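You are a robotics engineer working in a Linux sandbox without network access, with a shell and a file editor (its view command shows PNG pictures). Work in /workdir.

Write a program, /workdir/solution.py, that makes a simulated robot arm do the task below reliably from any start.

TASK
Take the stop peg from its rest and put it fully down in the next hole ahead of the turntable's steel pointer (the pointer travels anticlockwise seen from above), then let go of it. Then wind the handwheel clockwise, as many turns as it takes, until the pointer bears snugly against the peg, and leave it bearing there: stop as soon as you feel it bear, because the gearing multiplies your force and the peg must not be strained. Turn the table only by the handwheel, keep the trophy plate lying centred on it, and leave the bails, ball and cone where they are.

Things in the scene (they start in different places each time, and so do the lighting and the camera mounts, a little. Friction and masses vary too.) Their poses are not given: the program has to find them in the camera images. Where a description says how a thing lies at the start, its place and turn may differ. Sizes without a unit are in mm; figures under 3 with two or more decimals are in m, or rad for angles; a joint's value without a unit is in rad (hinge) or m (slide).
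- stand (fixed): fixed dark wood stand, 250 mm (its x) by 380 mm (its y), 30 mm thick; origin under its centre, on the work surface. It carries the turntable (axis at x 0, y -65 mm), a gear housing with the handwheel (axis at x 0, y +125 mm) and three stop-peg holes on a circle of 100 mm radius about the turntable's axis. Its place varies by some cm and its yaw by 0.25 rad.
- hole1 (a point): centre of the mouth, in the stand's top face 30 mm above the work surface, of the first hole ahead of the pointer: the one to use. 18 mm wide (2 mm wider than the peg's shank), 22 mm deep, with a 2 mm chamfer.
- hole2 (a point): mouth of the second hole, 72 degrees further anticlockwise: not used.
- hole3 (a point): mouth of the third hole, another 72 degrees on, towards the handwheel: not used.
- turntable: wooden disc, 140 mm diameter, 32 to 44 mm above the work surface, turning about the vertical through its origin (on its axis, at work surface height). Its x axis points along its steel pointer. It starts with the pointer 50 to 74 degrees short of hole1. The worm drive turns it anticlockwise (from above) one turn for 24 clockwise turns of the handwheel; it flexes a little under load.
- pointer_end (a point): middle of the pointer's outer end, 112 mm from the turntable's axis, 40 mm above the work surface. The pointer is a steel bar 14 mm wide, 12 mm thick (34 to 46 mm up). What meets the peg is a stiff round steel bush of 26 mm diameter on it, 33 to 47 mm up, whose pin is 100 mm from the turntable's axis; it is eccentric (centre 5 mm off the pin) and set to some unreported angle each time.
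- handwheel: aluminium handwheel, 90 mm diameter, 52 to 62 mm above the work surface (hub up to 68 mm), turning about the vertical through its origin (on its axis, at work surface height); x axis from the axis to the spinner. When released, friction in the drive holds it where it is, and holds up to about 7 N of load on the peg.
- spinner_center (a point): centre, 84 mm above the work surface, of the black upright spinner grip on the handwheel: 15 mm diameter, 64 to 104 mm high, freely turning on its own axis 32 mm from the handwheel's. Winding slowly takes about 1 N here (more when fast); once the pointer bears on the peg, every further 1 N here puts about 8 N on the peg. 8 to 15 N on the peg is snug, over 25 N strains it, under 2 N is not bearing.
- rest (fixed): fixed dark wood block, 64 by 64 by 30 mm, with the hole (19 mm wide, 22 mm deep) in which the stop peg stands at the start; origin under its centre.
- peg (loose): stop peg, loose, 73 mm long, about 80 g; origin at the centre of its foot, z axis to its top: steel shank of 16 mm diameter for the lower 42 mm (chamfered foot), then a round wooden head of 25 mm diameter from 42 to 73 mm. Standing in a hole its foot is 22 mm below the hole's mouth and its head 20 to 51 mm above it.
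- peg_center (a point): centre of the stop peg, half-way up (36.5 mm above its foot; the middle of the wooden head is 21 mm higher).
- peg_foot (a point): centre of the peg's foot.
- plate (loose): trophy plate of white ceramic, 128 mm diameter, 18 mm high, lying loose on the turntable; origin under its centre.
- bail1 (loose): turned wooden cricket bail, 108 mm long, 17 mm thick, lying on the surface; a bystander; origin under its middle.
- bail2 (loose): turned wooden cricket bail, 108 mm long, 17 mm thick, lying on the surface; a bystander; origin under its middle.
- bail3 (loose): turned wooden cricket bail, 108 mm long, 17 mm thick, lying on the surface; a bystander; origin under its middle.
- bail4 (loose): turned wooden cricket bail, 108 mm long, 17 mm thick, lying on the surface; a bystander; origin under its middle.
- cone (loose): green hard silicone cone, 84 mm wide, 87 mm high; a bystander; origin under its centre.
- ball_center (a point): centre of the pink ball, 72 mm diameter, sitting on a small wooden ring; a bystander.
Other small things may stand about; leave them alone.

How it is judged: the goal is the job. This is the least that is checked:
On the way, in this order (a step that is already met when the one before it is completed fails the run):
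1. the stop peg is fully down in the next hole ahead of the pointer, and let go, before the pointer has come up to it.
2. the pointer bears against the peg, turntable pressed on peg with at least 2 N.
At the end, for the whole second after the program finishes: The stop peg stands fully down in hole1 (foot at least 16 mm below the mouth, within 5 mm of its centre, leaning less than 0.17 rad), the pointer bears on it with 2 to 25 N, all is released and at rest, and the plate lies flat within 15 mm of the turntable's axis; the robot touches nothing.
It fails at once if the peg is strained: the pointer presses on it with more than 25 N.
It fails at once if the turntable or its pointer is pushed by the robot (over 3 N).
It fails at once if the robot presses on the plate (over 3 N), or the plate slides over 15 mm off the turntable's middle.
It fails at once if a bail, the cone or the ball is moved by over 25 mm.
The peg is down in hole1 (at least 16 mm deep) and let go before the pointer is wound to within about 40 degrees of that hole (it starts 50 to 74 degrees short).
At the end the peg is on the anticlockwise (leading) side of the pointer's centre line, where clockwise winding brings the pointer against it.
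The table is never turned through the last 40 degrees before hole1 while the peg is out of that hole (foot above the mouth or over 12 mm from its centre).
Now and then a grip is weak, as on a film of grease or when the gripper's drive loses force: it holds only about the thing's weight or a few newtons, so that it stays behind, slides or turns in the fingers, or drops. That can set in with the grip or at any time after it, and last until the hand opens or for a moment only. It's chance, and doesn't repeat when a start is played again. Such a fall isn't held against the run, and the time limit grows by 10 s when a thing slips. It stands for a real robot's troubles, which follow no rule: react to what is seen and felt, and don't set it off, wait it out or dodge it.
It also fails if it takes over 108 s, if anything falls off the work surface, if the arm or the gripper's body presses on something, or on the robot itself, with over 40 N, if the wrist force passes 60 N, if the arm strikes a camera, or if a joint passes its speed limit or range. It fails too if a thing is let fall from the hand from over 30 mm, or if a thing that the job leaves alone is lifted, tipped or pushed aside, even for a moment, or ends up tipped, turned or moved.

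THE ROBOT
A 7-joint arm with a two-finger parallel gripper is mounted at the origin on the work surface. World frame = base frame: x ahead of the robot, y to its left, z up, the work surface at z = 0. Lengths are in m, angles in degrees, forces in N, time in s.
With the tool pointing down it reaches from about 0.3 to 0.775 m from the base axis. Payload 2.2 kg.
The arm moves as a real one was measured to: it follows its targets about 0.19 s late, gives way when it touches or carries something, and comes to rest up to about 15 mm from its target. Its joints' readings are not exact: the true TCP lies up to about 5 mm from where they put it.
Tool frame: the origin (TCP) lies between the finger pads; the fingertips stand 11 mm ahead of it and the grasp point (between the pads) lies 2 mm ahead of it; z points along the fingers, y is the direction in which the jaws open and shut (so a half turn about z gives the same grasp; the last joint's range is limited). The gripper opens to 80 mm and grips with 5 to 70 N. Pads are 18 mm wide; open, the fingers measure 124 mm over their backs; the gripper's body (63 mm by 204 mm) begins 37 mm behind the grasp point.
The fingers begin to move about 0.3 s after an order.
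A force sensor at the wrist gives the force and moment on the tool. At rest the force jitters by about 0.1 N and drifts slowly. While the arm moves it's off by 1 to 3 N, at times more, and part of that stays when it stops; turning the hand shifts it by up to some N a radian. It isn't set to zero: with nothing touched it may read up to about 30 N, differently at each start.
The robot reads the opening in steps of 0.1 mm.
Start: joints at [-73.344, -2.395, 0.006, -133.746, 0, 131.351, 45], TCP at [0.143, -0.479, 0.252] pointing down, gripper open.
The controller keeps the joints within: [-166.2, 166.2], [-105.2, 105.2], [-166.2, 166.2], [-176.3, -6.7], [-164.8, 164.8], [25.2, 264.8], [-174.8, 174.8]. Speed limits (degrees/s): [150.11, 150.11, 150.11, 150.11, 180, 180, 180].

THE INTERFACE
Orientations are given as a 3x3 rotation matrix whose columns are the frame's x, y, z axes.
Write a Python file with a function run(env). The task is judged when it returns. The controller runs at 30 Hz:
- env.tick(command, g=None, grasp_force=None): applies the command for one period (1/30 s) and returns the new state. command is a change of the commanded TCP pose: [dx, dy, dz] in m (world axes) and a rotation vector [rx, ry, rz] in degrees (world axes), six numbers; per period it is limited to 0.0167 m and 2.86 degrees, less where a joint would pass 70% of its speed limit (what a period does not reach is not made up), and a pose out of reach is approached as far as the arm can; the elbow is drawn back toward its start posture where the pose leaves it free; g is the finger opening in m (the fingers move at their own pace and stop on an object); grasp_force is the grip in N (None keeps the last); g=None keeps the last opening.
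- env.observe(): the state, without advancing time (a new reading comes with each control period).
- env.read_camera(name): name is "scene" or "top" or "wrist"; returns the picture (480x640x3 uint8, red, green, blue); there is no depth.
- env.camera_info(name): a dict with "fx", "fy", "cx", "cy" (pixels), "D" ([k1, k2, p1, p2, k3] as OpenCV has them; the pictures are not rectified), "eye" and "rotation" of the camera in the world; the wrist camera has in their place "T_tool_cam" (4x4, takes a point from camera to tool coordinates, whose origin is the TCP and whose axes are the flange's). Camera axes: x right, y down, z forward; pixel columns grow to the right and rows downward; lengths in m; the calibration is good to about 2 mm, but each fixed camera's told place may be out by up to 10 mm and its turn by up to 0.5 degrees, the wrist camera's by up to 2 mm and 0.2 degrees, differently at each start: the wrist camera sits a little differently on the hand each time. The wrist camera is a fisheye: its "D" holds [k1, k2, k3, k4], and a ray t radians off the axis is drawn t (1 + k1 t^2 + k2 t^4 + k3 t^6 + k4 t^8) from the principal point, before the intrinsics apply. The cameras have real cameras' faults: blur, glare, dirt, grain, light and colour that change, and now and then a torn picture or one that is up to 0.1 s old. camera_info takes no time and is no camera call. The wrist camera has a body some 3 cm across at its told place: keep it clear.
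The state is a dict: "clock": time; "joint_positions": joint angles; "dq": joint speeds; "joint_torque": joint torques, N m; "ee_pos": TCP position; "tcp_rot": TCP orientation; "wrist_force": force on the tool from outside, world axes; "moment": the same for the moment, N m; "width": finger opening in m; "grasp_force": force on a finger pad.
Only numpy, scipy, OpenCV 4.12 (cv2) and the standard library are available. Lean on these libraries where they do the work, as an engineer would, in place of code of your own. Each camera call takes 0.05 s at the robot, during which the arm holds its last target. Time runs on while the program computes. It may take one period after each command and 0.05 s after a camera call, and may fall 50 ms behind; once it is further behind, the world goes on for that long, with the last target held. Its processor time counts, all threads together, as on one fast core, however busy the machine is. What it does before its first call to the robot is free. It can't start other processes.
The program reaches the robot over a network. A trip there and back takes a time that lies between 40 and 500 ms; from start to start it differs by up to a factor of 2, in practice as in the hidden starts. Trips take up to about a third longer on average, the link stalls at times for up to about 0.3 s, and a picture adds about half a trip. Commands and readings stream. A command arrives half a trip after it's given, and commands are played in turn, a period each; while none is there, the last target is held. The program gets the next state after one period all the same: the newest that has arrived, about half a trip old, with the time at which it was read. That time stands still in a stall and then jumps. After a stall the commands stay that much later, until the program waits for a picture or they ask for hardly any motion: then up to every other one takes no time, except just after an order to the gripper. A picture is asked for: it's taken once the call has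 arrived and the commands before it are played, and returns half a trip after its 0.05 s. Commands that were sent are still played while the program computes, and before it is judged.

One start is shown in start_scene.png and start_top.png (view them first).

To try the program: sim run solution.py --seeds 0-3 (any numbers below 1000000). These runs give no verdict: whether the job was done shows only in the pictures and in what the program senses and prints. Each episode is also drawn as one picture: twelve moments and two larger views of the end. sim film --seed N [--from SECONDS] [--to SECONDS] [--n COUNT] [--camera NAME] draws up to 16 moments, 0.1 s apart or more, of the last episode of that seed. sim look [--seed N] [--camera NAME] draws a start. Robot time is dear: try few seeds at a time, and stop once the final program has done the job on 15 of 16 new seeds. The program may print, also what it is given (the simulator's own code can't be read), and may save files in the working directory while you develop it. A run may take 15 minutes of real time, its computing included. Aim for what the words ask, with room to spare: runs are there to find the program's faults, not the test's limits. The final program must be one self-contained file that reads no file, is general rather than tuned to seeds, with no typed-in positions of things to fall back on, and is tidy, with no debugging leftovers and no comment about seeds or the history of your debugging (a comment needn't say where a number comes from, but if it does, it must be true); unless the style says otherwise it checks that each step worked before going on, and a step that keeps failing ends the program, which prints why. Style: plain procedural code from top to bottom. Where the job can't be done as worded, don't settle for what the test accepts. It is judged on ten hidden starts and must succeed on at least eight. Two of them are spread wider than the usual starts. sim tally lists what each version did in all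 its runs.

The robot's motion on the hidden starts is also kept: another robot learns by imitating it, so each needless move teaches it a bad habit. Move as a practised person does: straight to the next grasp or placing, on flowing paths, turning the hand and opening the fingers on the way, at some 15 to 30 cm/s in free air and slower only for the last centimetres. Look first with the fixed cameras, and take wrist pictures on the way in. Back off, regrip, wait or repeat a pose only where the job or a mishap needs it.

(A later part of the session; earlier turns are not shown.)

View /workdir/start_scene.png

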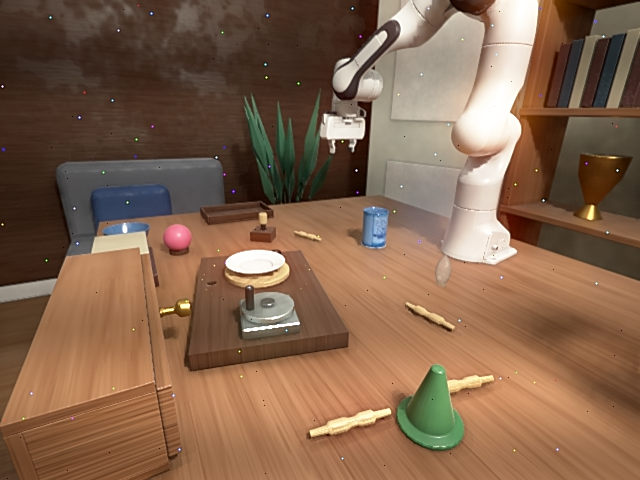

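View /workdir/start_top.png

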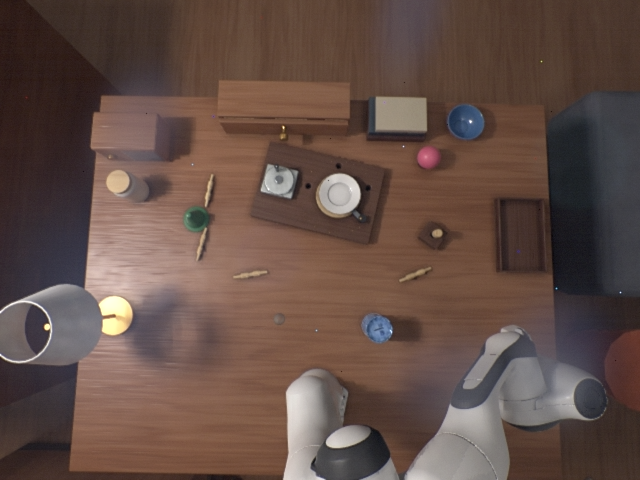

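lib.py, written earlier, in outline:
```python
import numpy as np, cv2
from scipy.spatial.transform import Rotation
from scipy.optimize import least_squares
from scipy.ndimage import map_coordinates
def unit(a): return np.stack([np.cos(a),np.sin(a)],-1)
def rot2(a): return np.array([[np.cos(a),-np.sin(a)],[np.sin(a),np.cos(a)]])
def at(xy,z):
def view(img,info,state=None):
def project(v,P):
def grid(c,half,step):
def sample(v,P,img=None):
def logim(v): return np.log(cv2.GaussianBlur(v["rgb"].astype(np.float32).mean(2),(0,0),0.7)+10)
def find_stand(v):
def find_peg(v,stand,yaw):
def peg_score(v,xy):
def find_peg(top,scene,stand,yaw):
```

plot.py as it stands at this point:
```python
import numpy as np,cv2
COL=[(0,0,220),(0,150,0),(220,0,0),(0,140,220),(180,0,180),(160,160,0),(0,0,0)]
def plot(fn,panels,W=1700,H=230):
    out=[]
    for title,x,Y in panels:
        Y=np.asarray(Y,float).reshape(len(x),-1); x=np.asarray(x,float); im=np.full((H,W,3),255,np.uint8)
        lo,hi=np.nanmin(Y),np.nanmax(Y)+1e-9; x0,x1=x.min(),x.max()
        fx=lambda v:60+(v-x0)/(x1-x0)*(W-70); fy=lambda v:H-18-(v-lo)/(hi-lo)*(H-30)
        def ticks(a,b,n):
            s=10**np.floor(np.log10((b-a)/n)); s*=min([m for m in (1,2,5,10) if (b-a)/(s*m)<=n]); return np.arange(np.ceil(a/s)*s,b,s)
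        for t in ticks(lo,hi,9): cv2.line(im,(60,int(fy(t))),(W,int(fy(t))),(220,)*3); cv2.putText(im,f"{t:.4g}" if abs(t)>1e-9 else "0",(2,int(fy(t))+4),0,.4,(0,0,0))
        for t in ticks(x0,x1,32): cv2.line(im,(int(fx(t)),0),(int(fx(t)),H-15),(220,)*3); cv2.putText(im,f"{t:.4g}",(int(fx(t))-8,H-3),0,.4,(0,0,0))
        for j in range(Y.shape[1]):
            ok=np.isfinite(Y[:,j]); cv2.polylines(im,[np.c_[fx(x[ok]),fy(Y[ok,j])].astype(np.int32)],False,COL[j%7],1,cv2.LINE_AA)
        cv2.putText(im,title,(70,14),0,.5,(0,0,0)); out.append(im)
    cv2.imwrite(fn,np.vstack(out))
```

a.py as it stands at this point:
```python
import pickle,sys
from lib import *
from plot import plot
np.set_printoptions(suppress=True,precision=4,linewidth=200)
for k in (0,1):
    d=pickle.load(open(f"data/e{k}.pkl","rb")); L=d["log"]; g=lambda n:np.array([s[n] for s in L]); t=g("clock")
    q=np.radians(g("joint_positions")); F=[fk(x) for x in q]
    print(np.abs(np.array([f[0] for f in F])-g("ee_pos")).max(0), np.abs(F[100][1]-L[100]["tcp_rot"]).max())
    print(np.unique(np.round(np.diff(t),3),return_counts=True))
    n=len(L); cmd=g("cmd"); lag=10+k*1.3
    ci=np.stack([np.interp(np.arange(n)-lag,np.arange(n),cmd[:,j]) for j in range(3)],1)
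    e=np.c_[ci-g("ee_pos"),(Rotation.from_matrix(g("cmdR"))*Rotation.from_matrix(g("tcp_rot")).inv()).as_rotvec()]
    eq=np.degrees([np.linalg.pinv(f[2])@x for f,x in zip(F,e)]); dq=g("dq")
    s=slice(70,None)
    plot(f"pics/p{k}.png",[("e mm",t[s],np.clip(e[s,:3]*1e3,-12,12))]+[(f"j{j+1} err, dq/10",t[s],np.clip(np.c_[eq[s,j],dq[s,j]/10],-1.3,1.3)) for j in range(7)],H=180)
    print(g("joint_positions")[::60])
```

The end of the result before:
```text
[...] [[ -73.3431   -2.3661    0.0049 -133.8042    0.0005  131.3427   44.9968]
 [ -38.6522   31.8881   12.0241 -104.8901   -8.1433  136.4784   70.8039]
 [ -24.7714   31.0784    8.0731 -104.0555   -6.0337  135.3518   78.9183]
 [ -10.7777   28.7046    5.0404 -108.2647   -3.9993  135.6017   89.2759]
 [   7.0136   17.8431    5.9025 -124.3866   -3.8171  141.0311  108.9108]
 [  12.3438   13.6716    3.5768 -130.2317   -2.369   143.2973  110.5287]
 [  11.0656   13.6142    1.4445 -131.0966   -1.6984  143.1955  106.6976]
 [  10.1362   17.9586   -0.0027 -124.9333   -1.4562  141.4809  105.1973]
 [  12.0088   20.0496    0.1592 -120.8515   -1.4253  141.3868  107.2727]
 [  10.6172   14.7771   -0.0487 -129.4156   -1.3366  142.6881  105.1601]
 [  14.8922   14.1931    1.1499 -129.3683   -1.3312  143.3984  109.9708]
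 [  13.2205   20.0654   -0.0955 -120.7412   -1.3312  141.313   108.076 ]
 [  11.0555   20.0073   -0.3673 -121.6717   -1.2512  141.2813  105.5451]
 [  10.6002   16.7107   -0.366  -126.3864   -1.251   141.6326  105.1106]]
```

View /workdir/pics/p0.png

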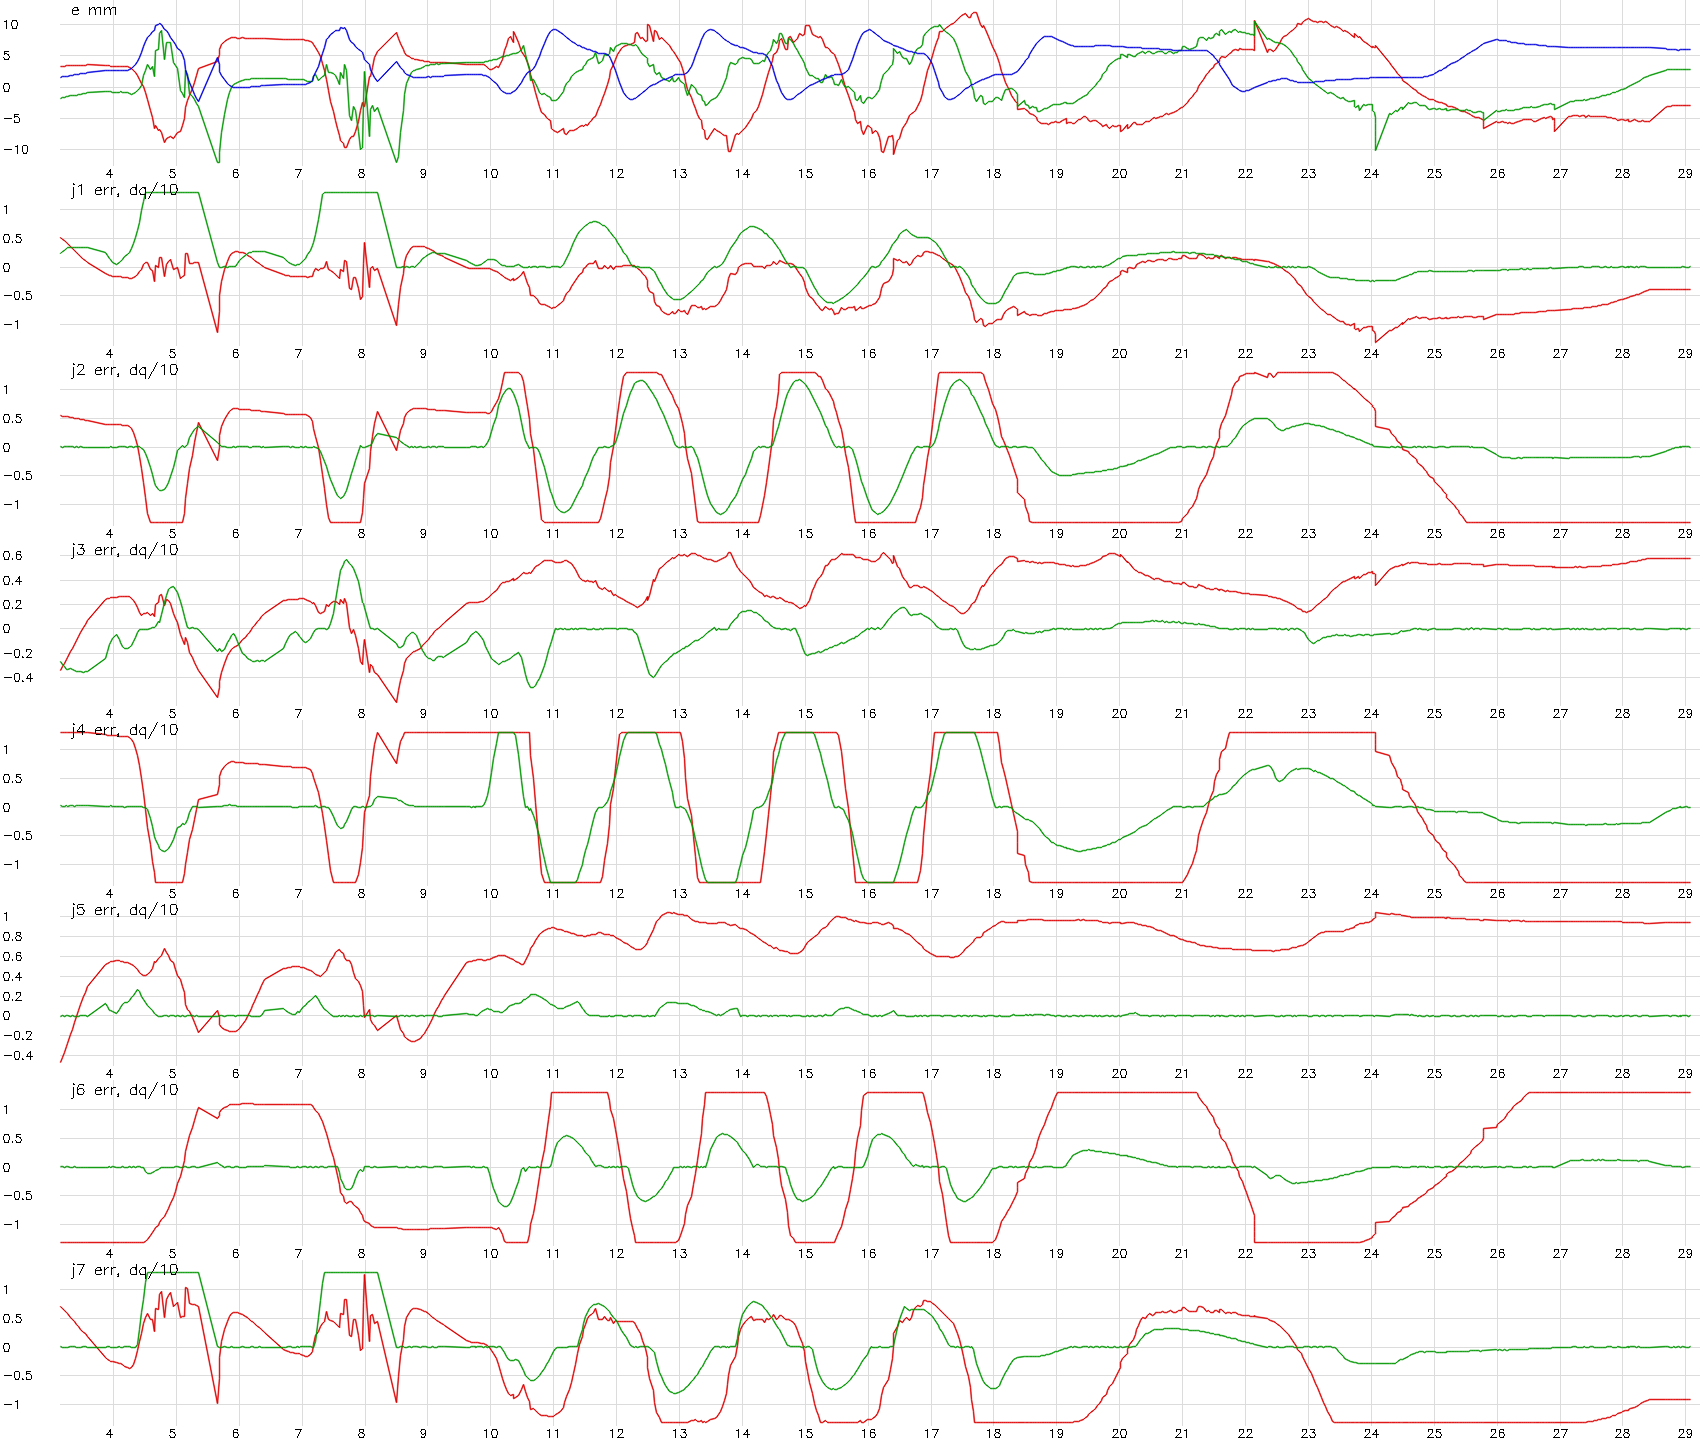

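```bash
cd /workdir; sed -i 's/\.2104/.2126/' lib.py; cat > a.py <<'E'
import pickle,sys
from lib import *
from plot import plot
np.set_printoptions(suppress=True,precision=4,linewidth=200)
from scipy.ndimage import gaussian_filter1d as gf
data=[]
for k in (0,1):
    d=pickle.load(open(f"data/e{k}.pkl","rb")); L=d["log"]; g=lambda n:np.array([s[n] for s in L]); t=g("clock")
    q=np.radians(g("joint_positions")); F=[fk(x) for x in q]
    print(np.abs(np.array([f[0] for f in F])-g("ee_pos")).max(0))
    J=np.array([f[2] for f in F]); cmd=g("cmd"); n=len(L)
    v=np.c_[np.gradient(cmd,axis=0),np.zeros((n,3))]; dq=np.einsum("nij,nj->ni",np.linalg.pinv(J),v)
    er=(Rotation.from_matrix(g("cmdR"))*Rotation.from_matrix(g("tcp_rot")).inv()).as_rotvec()
    data.append((t,J,cmd,dq,g("ee_pos"),er))
    if k==0: plot("pics/p1.png",[(f"tau{j+1}",t[280:],np.c_[g("joint_torque")[280:,j]-g("joint_torque")[280:,j].mean(),g("dq")[280:,j]/10]) for j in range(7)],H=150)
def model(x,k):
    t,J,cmd,dq,p,er=data[k]; n=len(t)
    f=x[:7]; w=np.radians(np.abs(x[7:14])); Kx=np.diag([x[14]*1000]*3+[x[15]*10]*3); lag=x[16+k]; Kq=np.diag([40,30,50,25,35,25,10.])
    s=np.zeros(7);S=[]
    for i in range(n):
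        s=s+(np.sign(dq[i])-s)*(1-np.exp(-abs(dq[i])/w)); S.append(s)
    sh=lambda A:np.stack([np.interp(np.arange(n)-lag,np.arange(n),A[:,j]) for j in range(A.shape[1])],1)
    Jf=J.copy(); Jf[:,:3]+=np.cross(J[:,3:].transpose(0,2,1),[0,0,x[18]]).transpose(0,2,1)
    K=Jf.transpose(0,2,1)@Kx@Jf+Kq
    pred=(J@np.linalg.solve(K,(sh(np.array(S))*f)[...,None]))[...,0]
    e=np.c_[sh(cmd)-p,er]; sl=slice(300,-30)
    return t[sl],e[sl],pred[sl]+(e[sl]-pred[sl]).mean(0),(e[sl]-pred[sl]).mean(0)
W=np.array([1e3]*3+[150]*3)
x0=np.r_[[1,1,1,1,.5,.5,.3],[.3]*7,.75,1.5,10,11,.1]
r=least_squares(lambda x:np.r_[np.concatenate([((lambda m:m[1]-m[2])(model(x,k))*W).ravel() for k in (0,1)]),(x-x0)[:16]*5],x0,loss="soft_l1",max_nfev=25)
print(r.x); P=[]
for k in (0,1):
    t,e,p,b=model(r.x,k); print(e.std(0)*W,(e-p).std(0)*W,b)
    if k==1: P+=[(f"{j}",t,np.c_[e[:,j],p[:,j]]*W[j]) for j in range(6)]
plot("pics/p0.png",P,H=180)
E
python3 a.py
```

View /workdir/pics/p0.png

```text
[0.0001 0.0001 0.0044]
[0.0001 0.0001 0.0044]
[ 1.1322  2.4138  0.4851  0.7753  0.2294  1.8235  0.3999  0.3572  1.6364 -0.0834  1.5829  0.3757  1.8695  1.3132  0.4354  2.0971 11.0803 11.9898  0.2811]
[5.2025 3.7109 2.9805 0.9105 2.0005 1.3028] [1.1628 1.7568 1.1023 0.1922 0.3807 0.2865] [ 0.0008  0.0022  0.0035  0.0149 -0.002  -0.003 ]
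[4.9424 3.1694 2.9774 0.7011 2.1713 1.2408] [1.0431 0.7898 1.0648 0.1268 0.3949 0.2698] [ 0.0007  0.0022  0.0033  0.0132 -0.0032 -0.0033]
```

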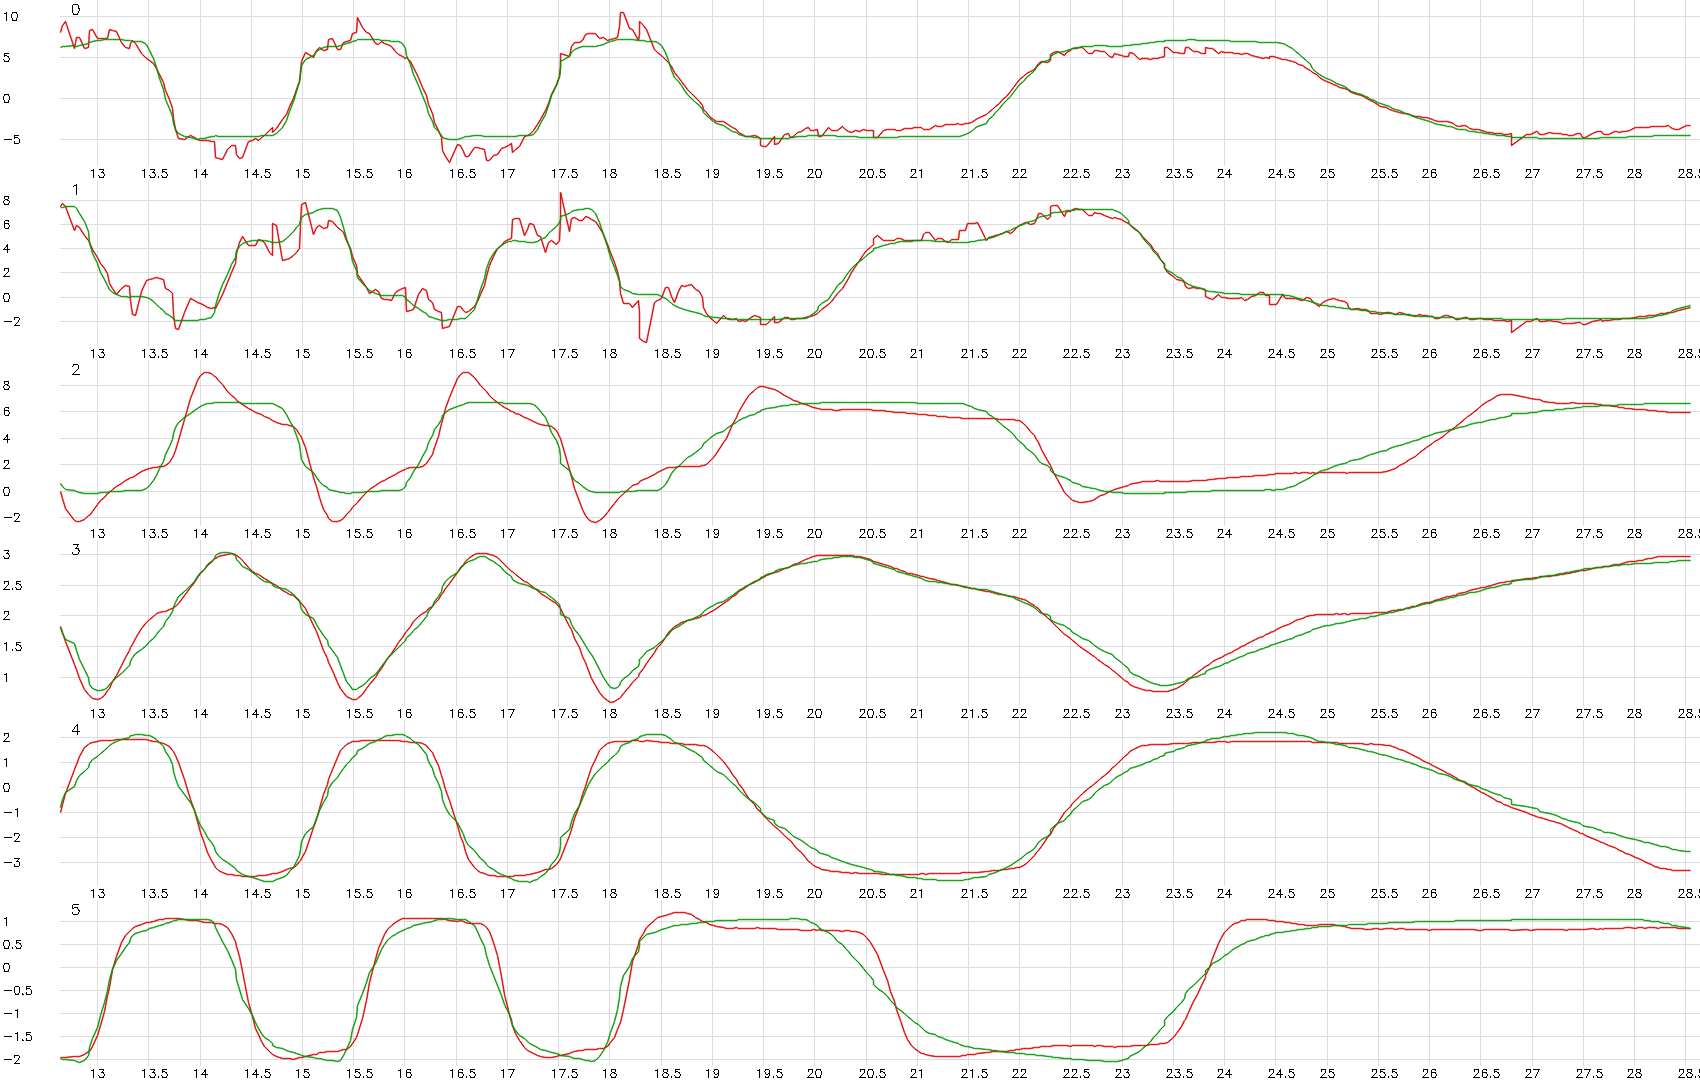

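View /workdir/pics/p1.png

```bash
cd /workdir; sed -i 's/\.2126/.2082/' lib.py; cat > body2.py <<'E'
import pickle,os
def run(env):
    log=[]
    s=env.observe(); cmd=[s["ee_pos"].copy(),Rotation.from_matrix(s["tcp_rot"])]
    def step(p,R,g=None):
        s=env.tick(np.r_[p-cmd[0],(R*cmd[1].inv()).as_rotvec(degrees=True)],g); cmd[:]=p.copy(),R
        log.append(dict(s,cmd=p.copy(),cmdR=R.as_matrix())); return s
    def move(p,R,T):
        p0,R0=cmd; r=(R*R0.inv()).as_rotvec(); n=int(T*30)
        for i in range(1,n+1):
            t=i/n; u=t*t*(3-2*t)
            step(p0+(p-p0)*u,Rotation.from_rotvec(r*u)*R0)
    R=Rotation.from_euler("xz",[np.pi,-1]); rng=np.random.default_rng(0)
    for c in ([.5,-.35,.2],[.64,-.1,.2]):
        move(np.array(c),R,2)
        for i in range(16):
            move(c+rng.uniform(-.03,.03,3),Rotation.from_rotvec(rng.uniform(-3,3,3)*(i>8),degrees=True)*R,1.2)
    pickle.dump(dict(log=log),open("/workdir/data/id.pkl","wb"))
E
cat lib.py body2.py > ex.py; sim run ex.py --seeds 2
```

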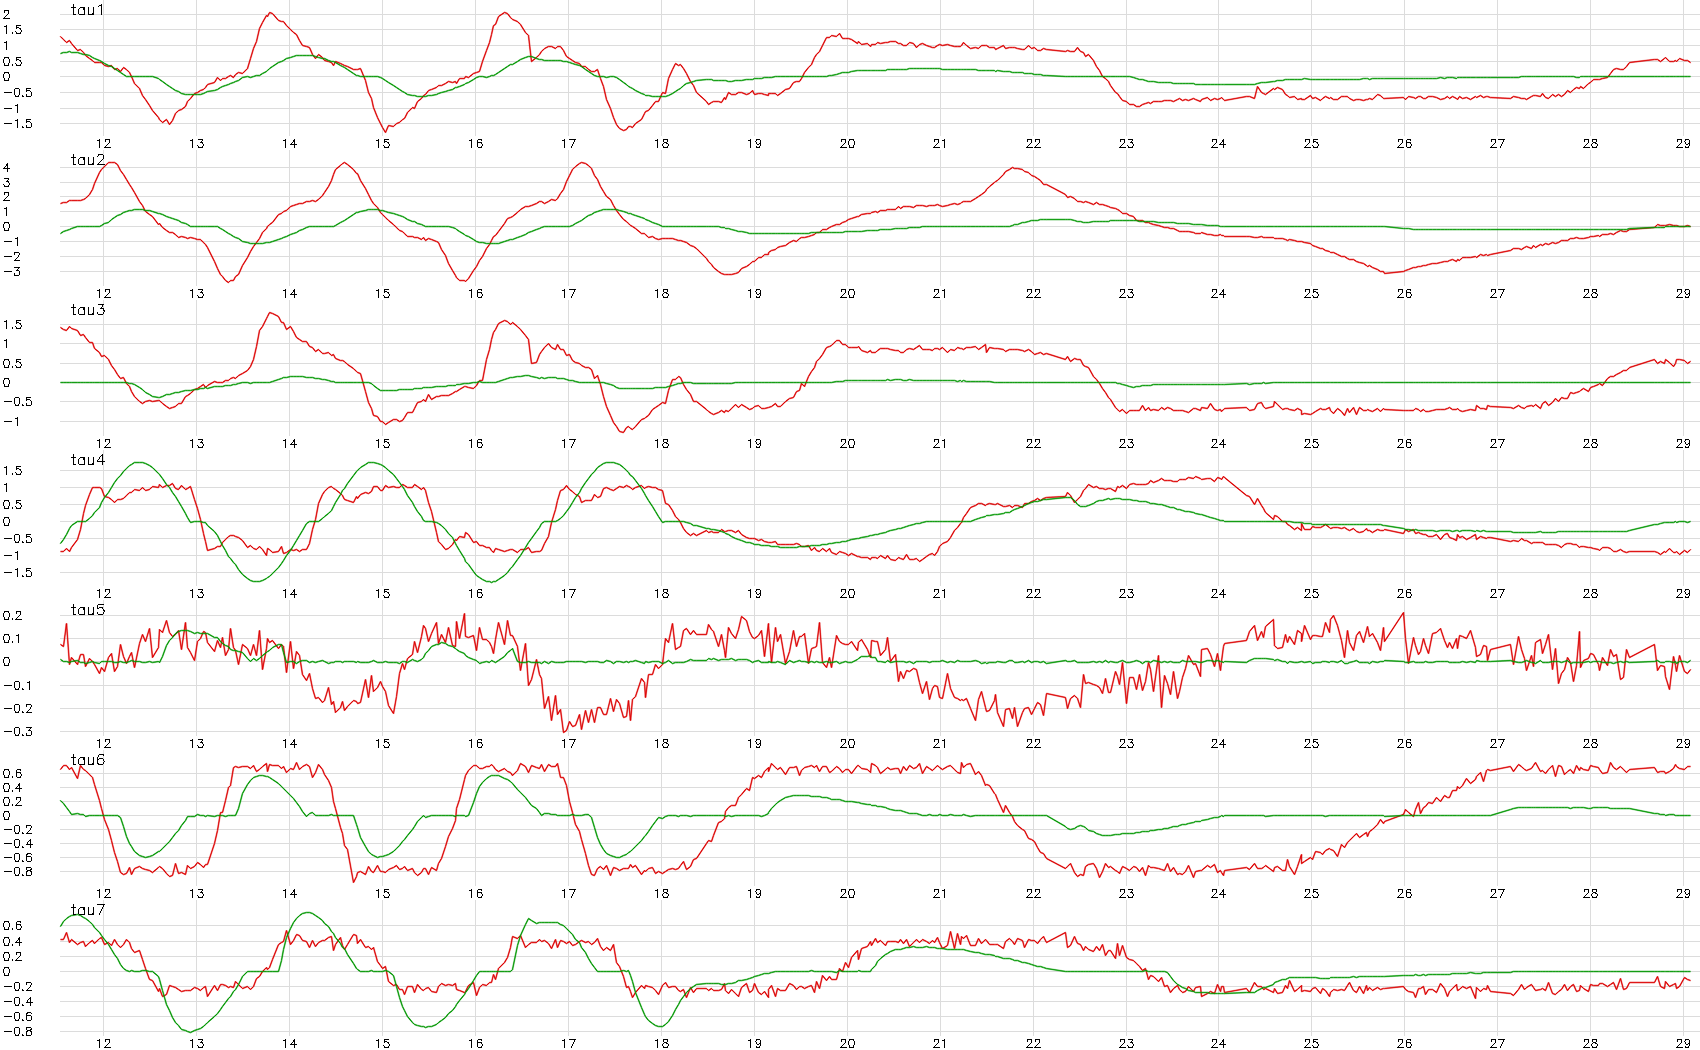

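```text
seed 2: ran (43.96 s)
  peaks (forces smoothed over 0.04 s; joint_speed as a share of its limit): {'wrist_N': 0.88, 'joint_speed': 0.15}
seed 2 drawn, picture: /workdir/pics/film_15_2.png
1 run
```

```bash
cd /workdir; cat > a.py <<'E'
import pickle,sys
from lib import *
from plot import plot
np.set_printoptions(suppress=True,precision=3,linewidth=200)
from scipy.ndimage import gaussian_filter1d as gf
L=pickle.load(open("data/id.pkl","rb"))["log"]; g=lambda n:np.array([s[n] for s in L]); t=g("clock"); n=len(t)
q=np.radians(g("joint_positions")); F=[fk(x) for x in q]; J=np.array([f[2] for f in F]); dq=g("dq"); tau=g("joint_torque")
print(np.abs(np.array([f[0] for f in F])-g("ee_pos")).max(0))
Rc=Rotation.from_matrix(g("cmdR")); Ra=Rotation.from_matrix(g("tcp_rot")); R0=Rc[100]
xc=np.c_[g("cmd"),(Rc*R0.inv()).as_rotvec()]; xa=np.c_[g("ee_pos"),(Ra*R0.inv()).as_rotvec()]
tc=t[0]+np.arange(n)/30; print((t-tc)[::50].round(2))
idx=np.r_[120:630,760:n]; seg=(np.arange(n)>640)*1
Jp=np.linalg.pinv(J)
def err(lag): return np.stack([np.interp(t-lag,gf(t-tc,15)+tc,xc[:,j]) for j in range(6)],1)-xa
# friction plateaus with local linear gravity
for j in range(7):
    m=idx[abs(dq[idx,j])>.4]
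    X=np.c_[np.sign(dq[m,j]),np.radians(dq[m,j]),np.radians(np.gradient(gf(dq,1.5,axis=0),axis=0)[m]*30)]
    for s in (0,1): X=np.c_[X,(seg[m]==s)[:,None]*np.c_[np.ones(len(m)),q[m]]]
    c=np.linalg.lstsq(X,tau[m,j],rcond=None)[0]; print(j+1,len(m),c[:2],(X@c-tau[m,j]).std())
Kq=np.array([40,30,50,25,35,25,10.])
def res(x,show=False):
    e=err(x[0]); Jf=J.copy(); Jf[:,:3]+=np.cross(J[:,3:].transpose(0,2,1),[0,0,x[3]]).transpose(0,2,1)
    K=Jf.transpose(0,2,1)@np.diag([x[1]]*3+[x[2]]*3)@Jf+np.diag(x[4:11])
    r=tau-(K@Jp@e[...,None])[...,0]; out=[]
    for s in (0,1):
        m=idx[seg[idx]==s]; X=np.c_[np.ones(len(m)),q[m]]; out.append(r[m]-X@np.linalg.lstsq(X,r[m],rcond=None)[0])
    out=np.vstack(out)
    if show: print(out.std(0))
    return np.r_[(out*[1,1,1,1,3,3,3]).ravel(),(x[4:]-Kq)/20]
r=least_squares(res,np.r_[.33,750,15,.1,Kq],x_scale=np.r_[.1,100,5,.05,Kq],loss="soft_l1",f_scale=.2); print(r.x); res(r.x,1)
E
python3 a.py
```

```text
[0. 0. 0.]
[ 0.   -0.03 -0.04 -0.05 -0.04 -0.02 -0.03 -0.04 -0.03 -0.02 -0.02 -0.02 -0.02 -0.02 -0.03 -0.03 -0.02 -0.03 -0.02 -0.03 -0.03 -0.02 -0.03 -0.03 -0.04 -0.02]
1 567 [0.849 0.226] 0.06407120283323149
2 699 [1.231 0.263] 0.11570489375736902
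3 358 [ 0.81 -0.06] 0.06540920394097638
4 724 [0.733 0.154] 0.06763545969598905
5 306 [ 0.809 -0.369] 0.04499077042546252
6 498 [ 0.74  -0.155] 0.04655202564725423
7 387 [0.324 0.019] 0.04600944132366232
[  0.41  266.698   8.678   0.072  43.29   26.634  25.267  14.351  37.849  27.972  12.398]
[0.248 0.368 0.236 0.252 0.091 0.113 0.065]
```

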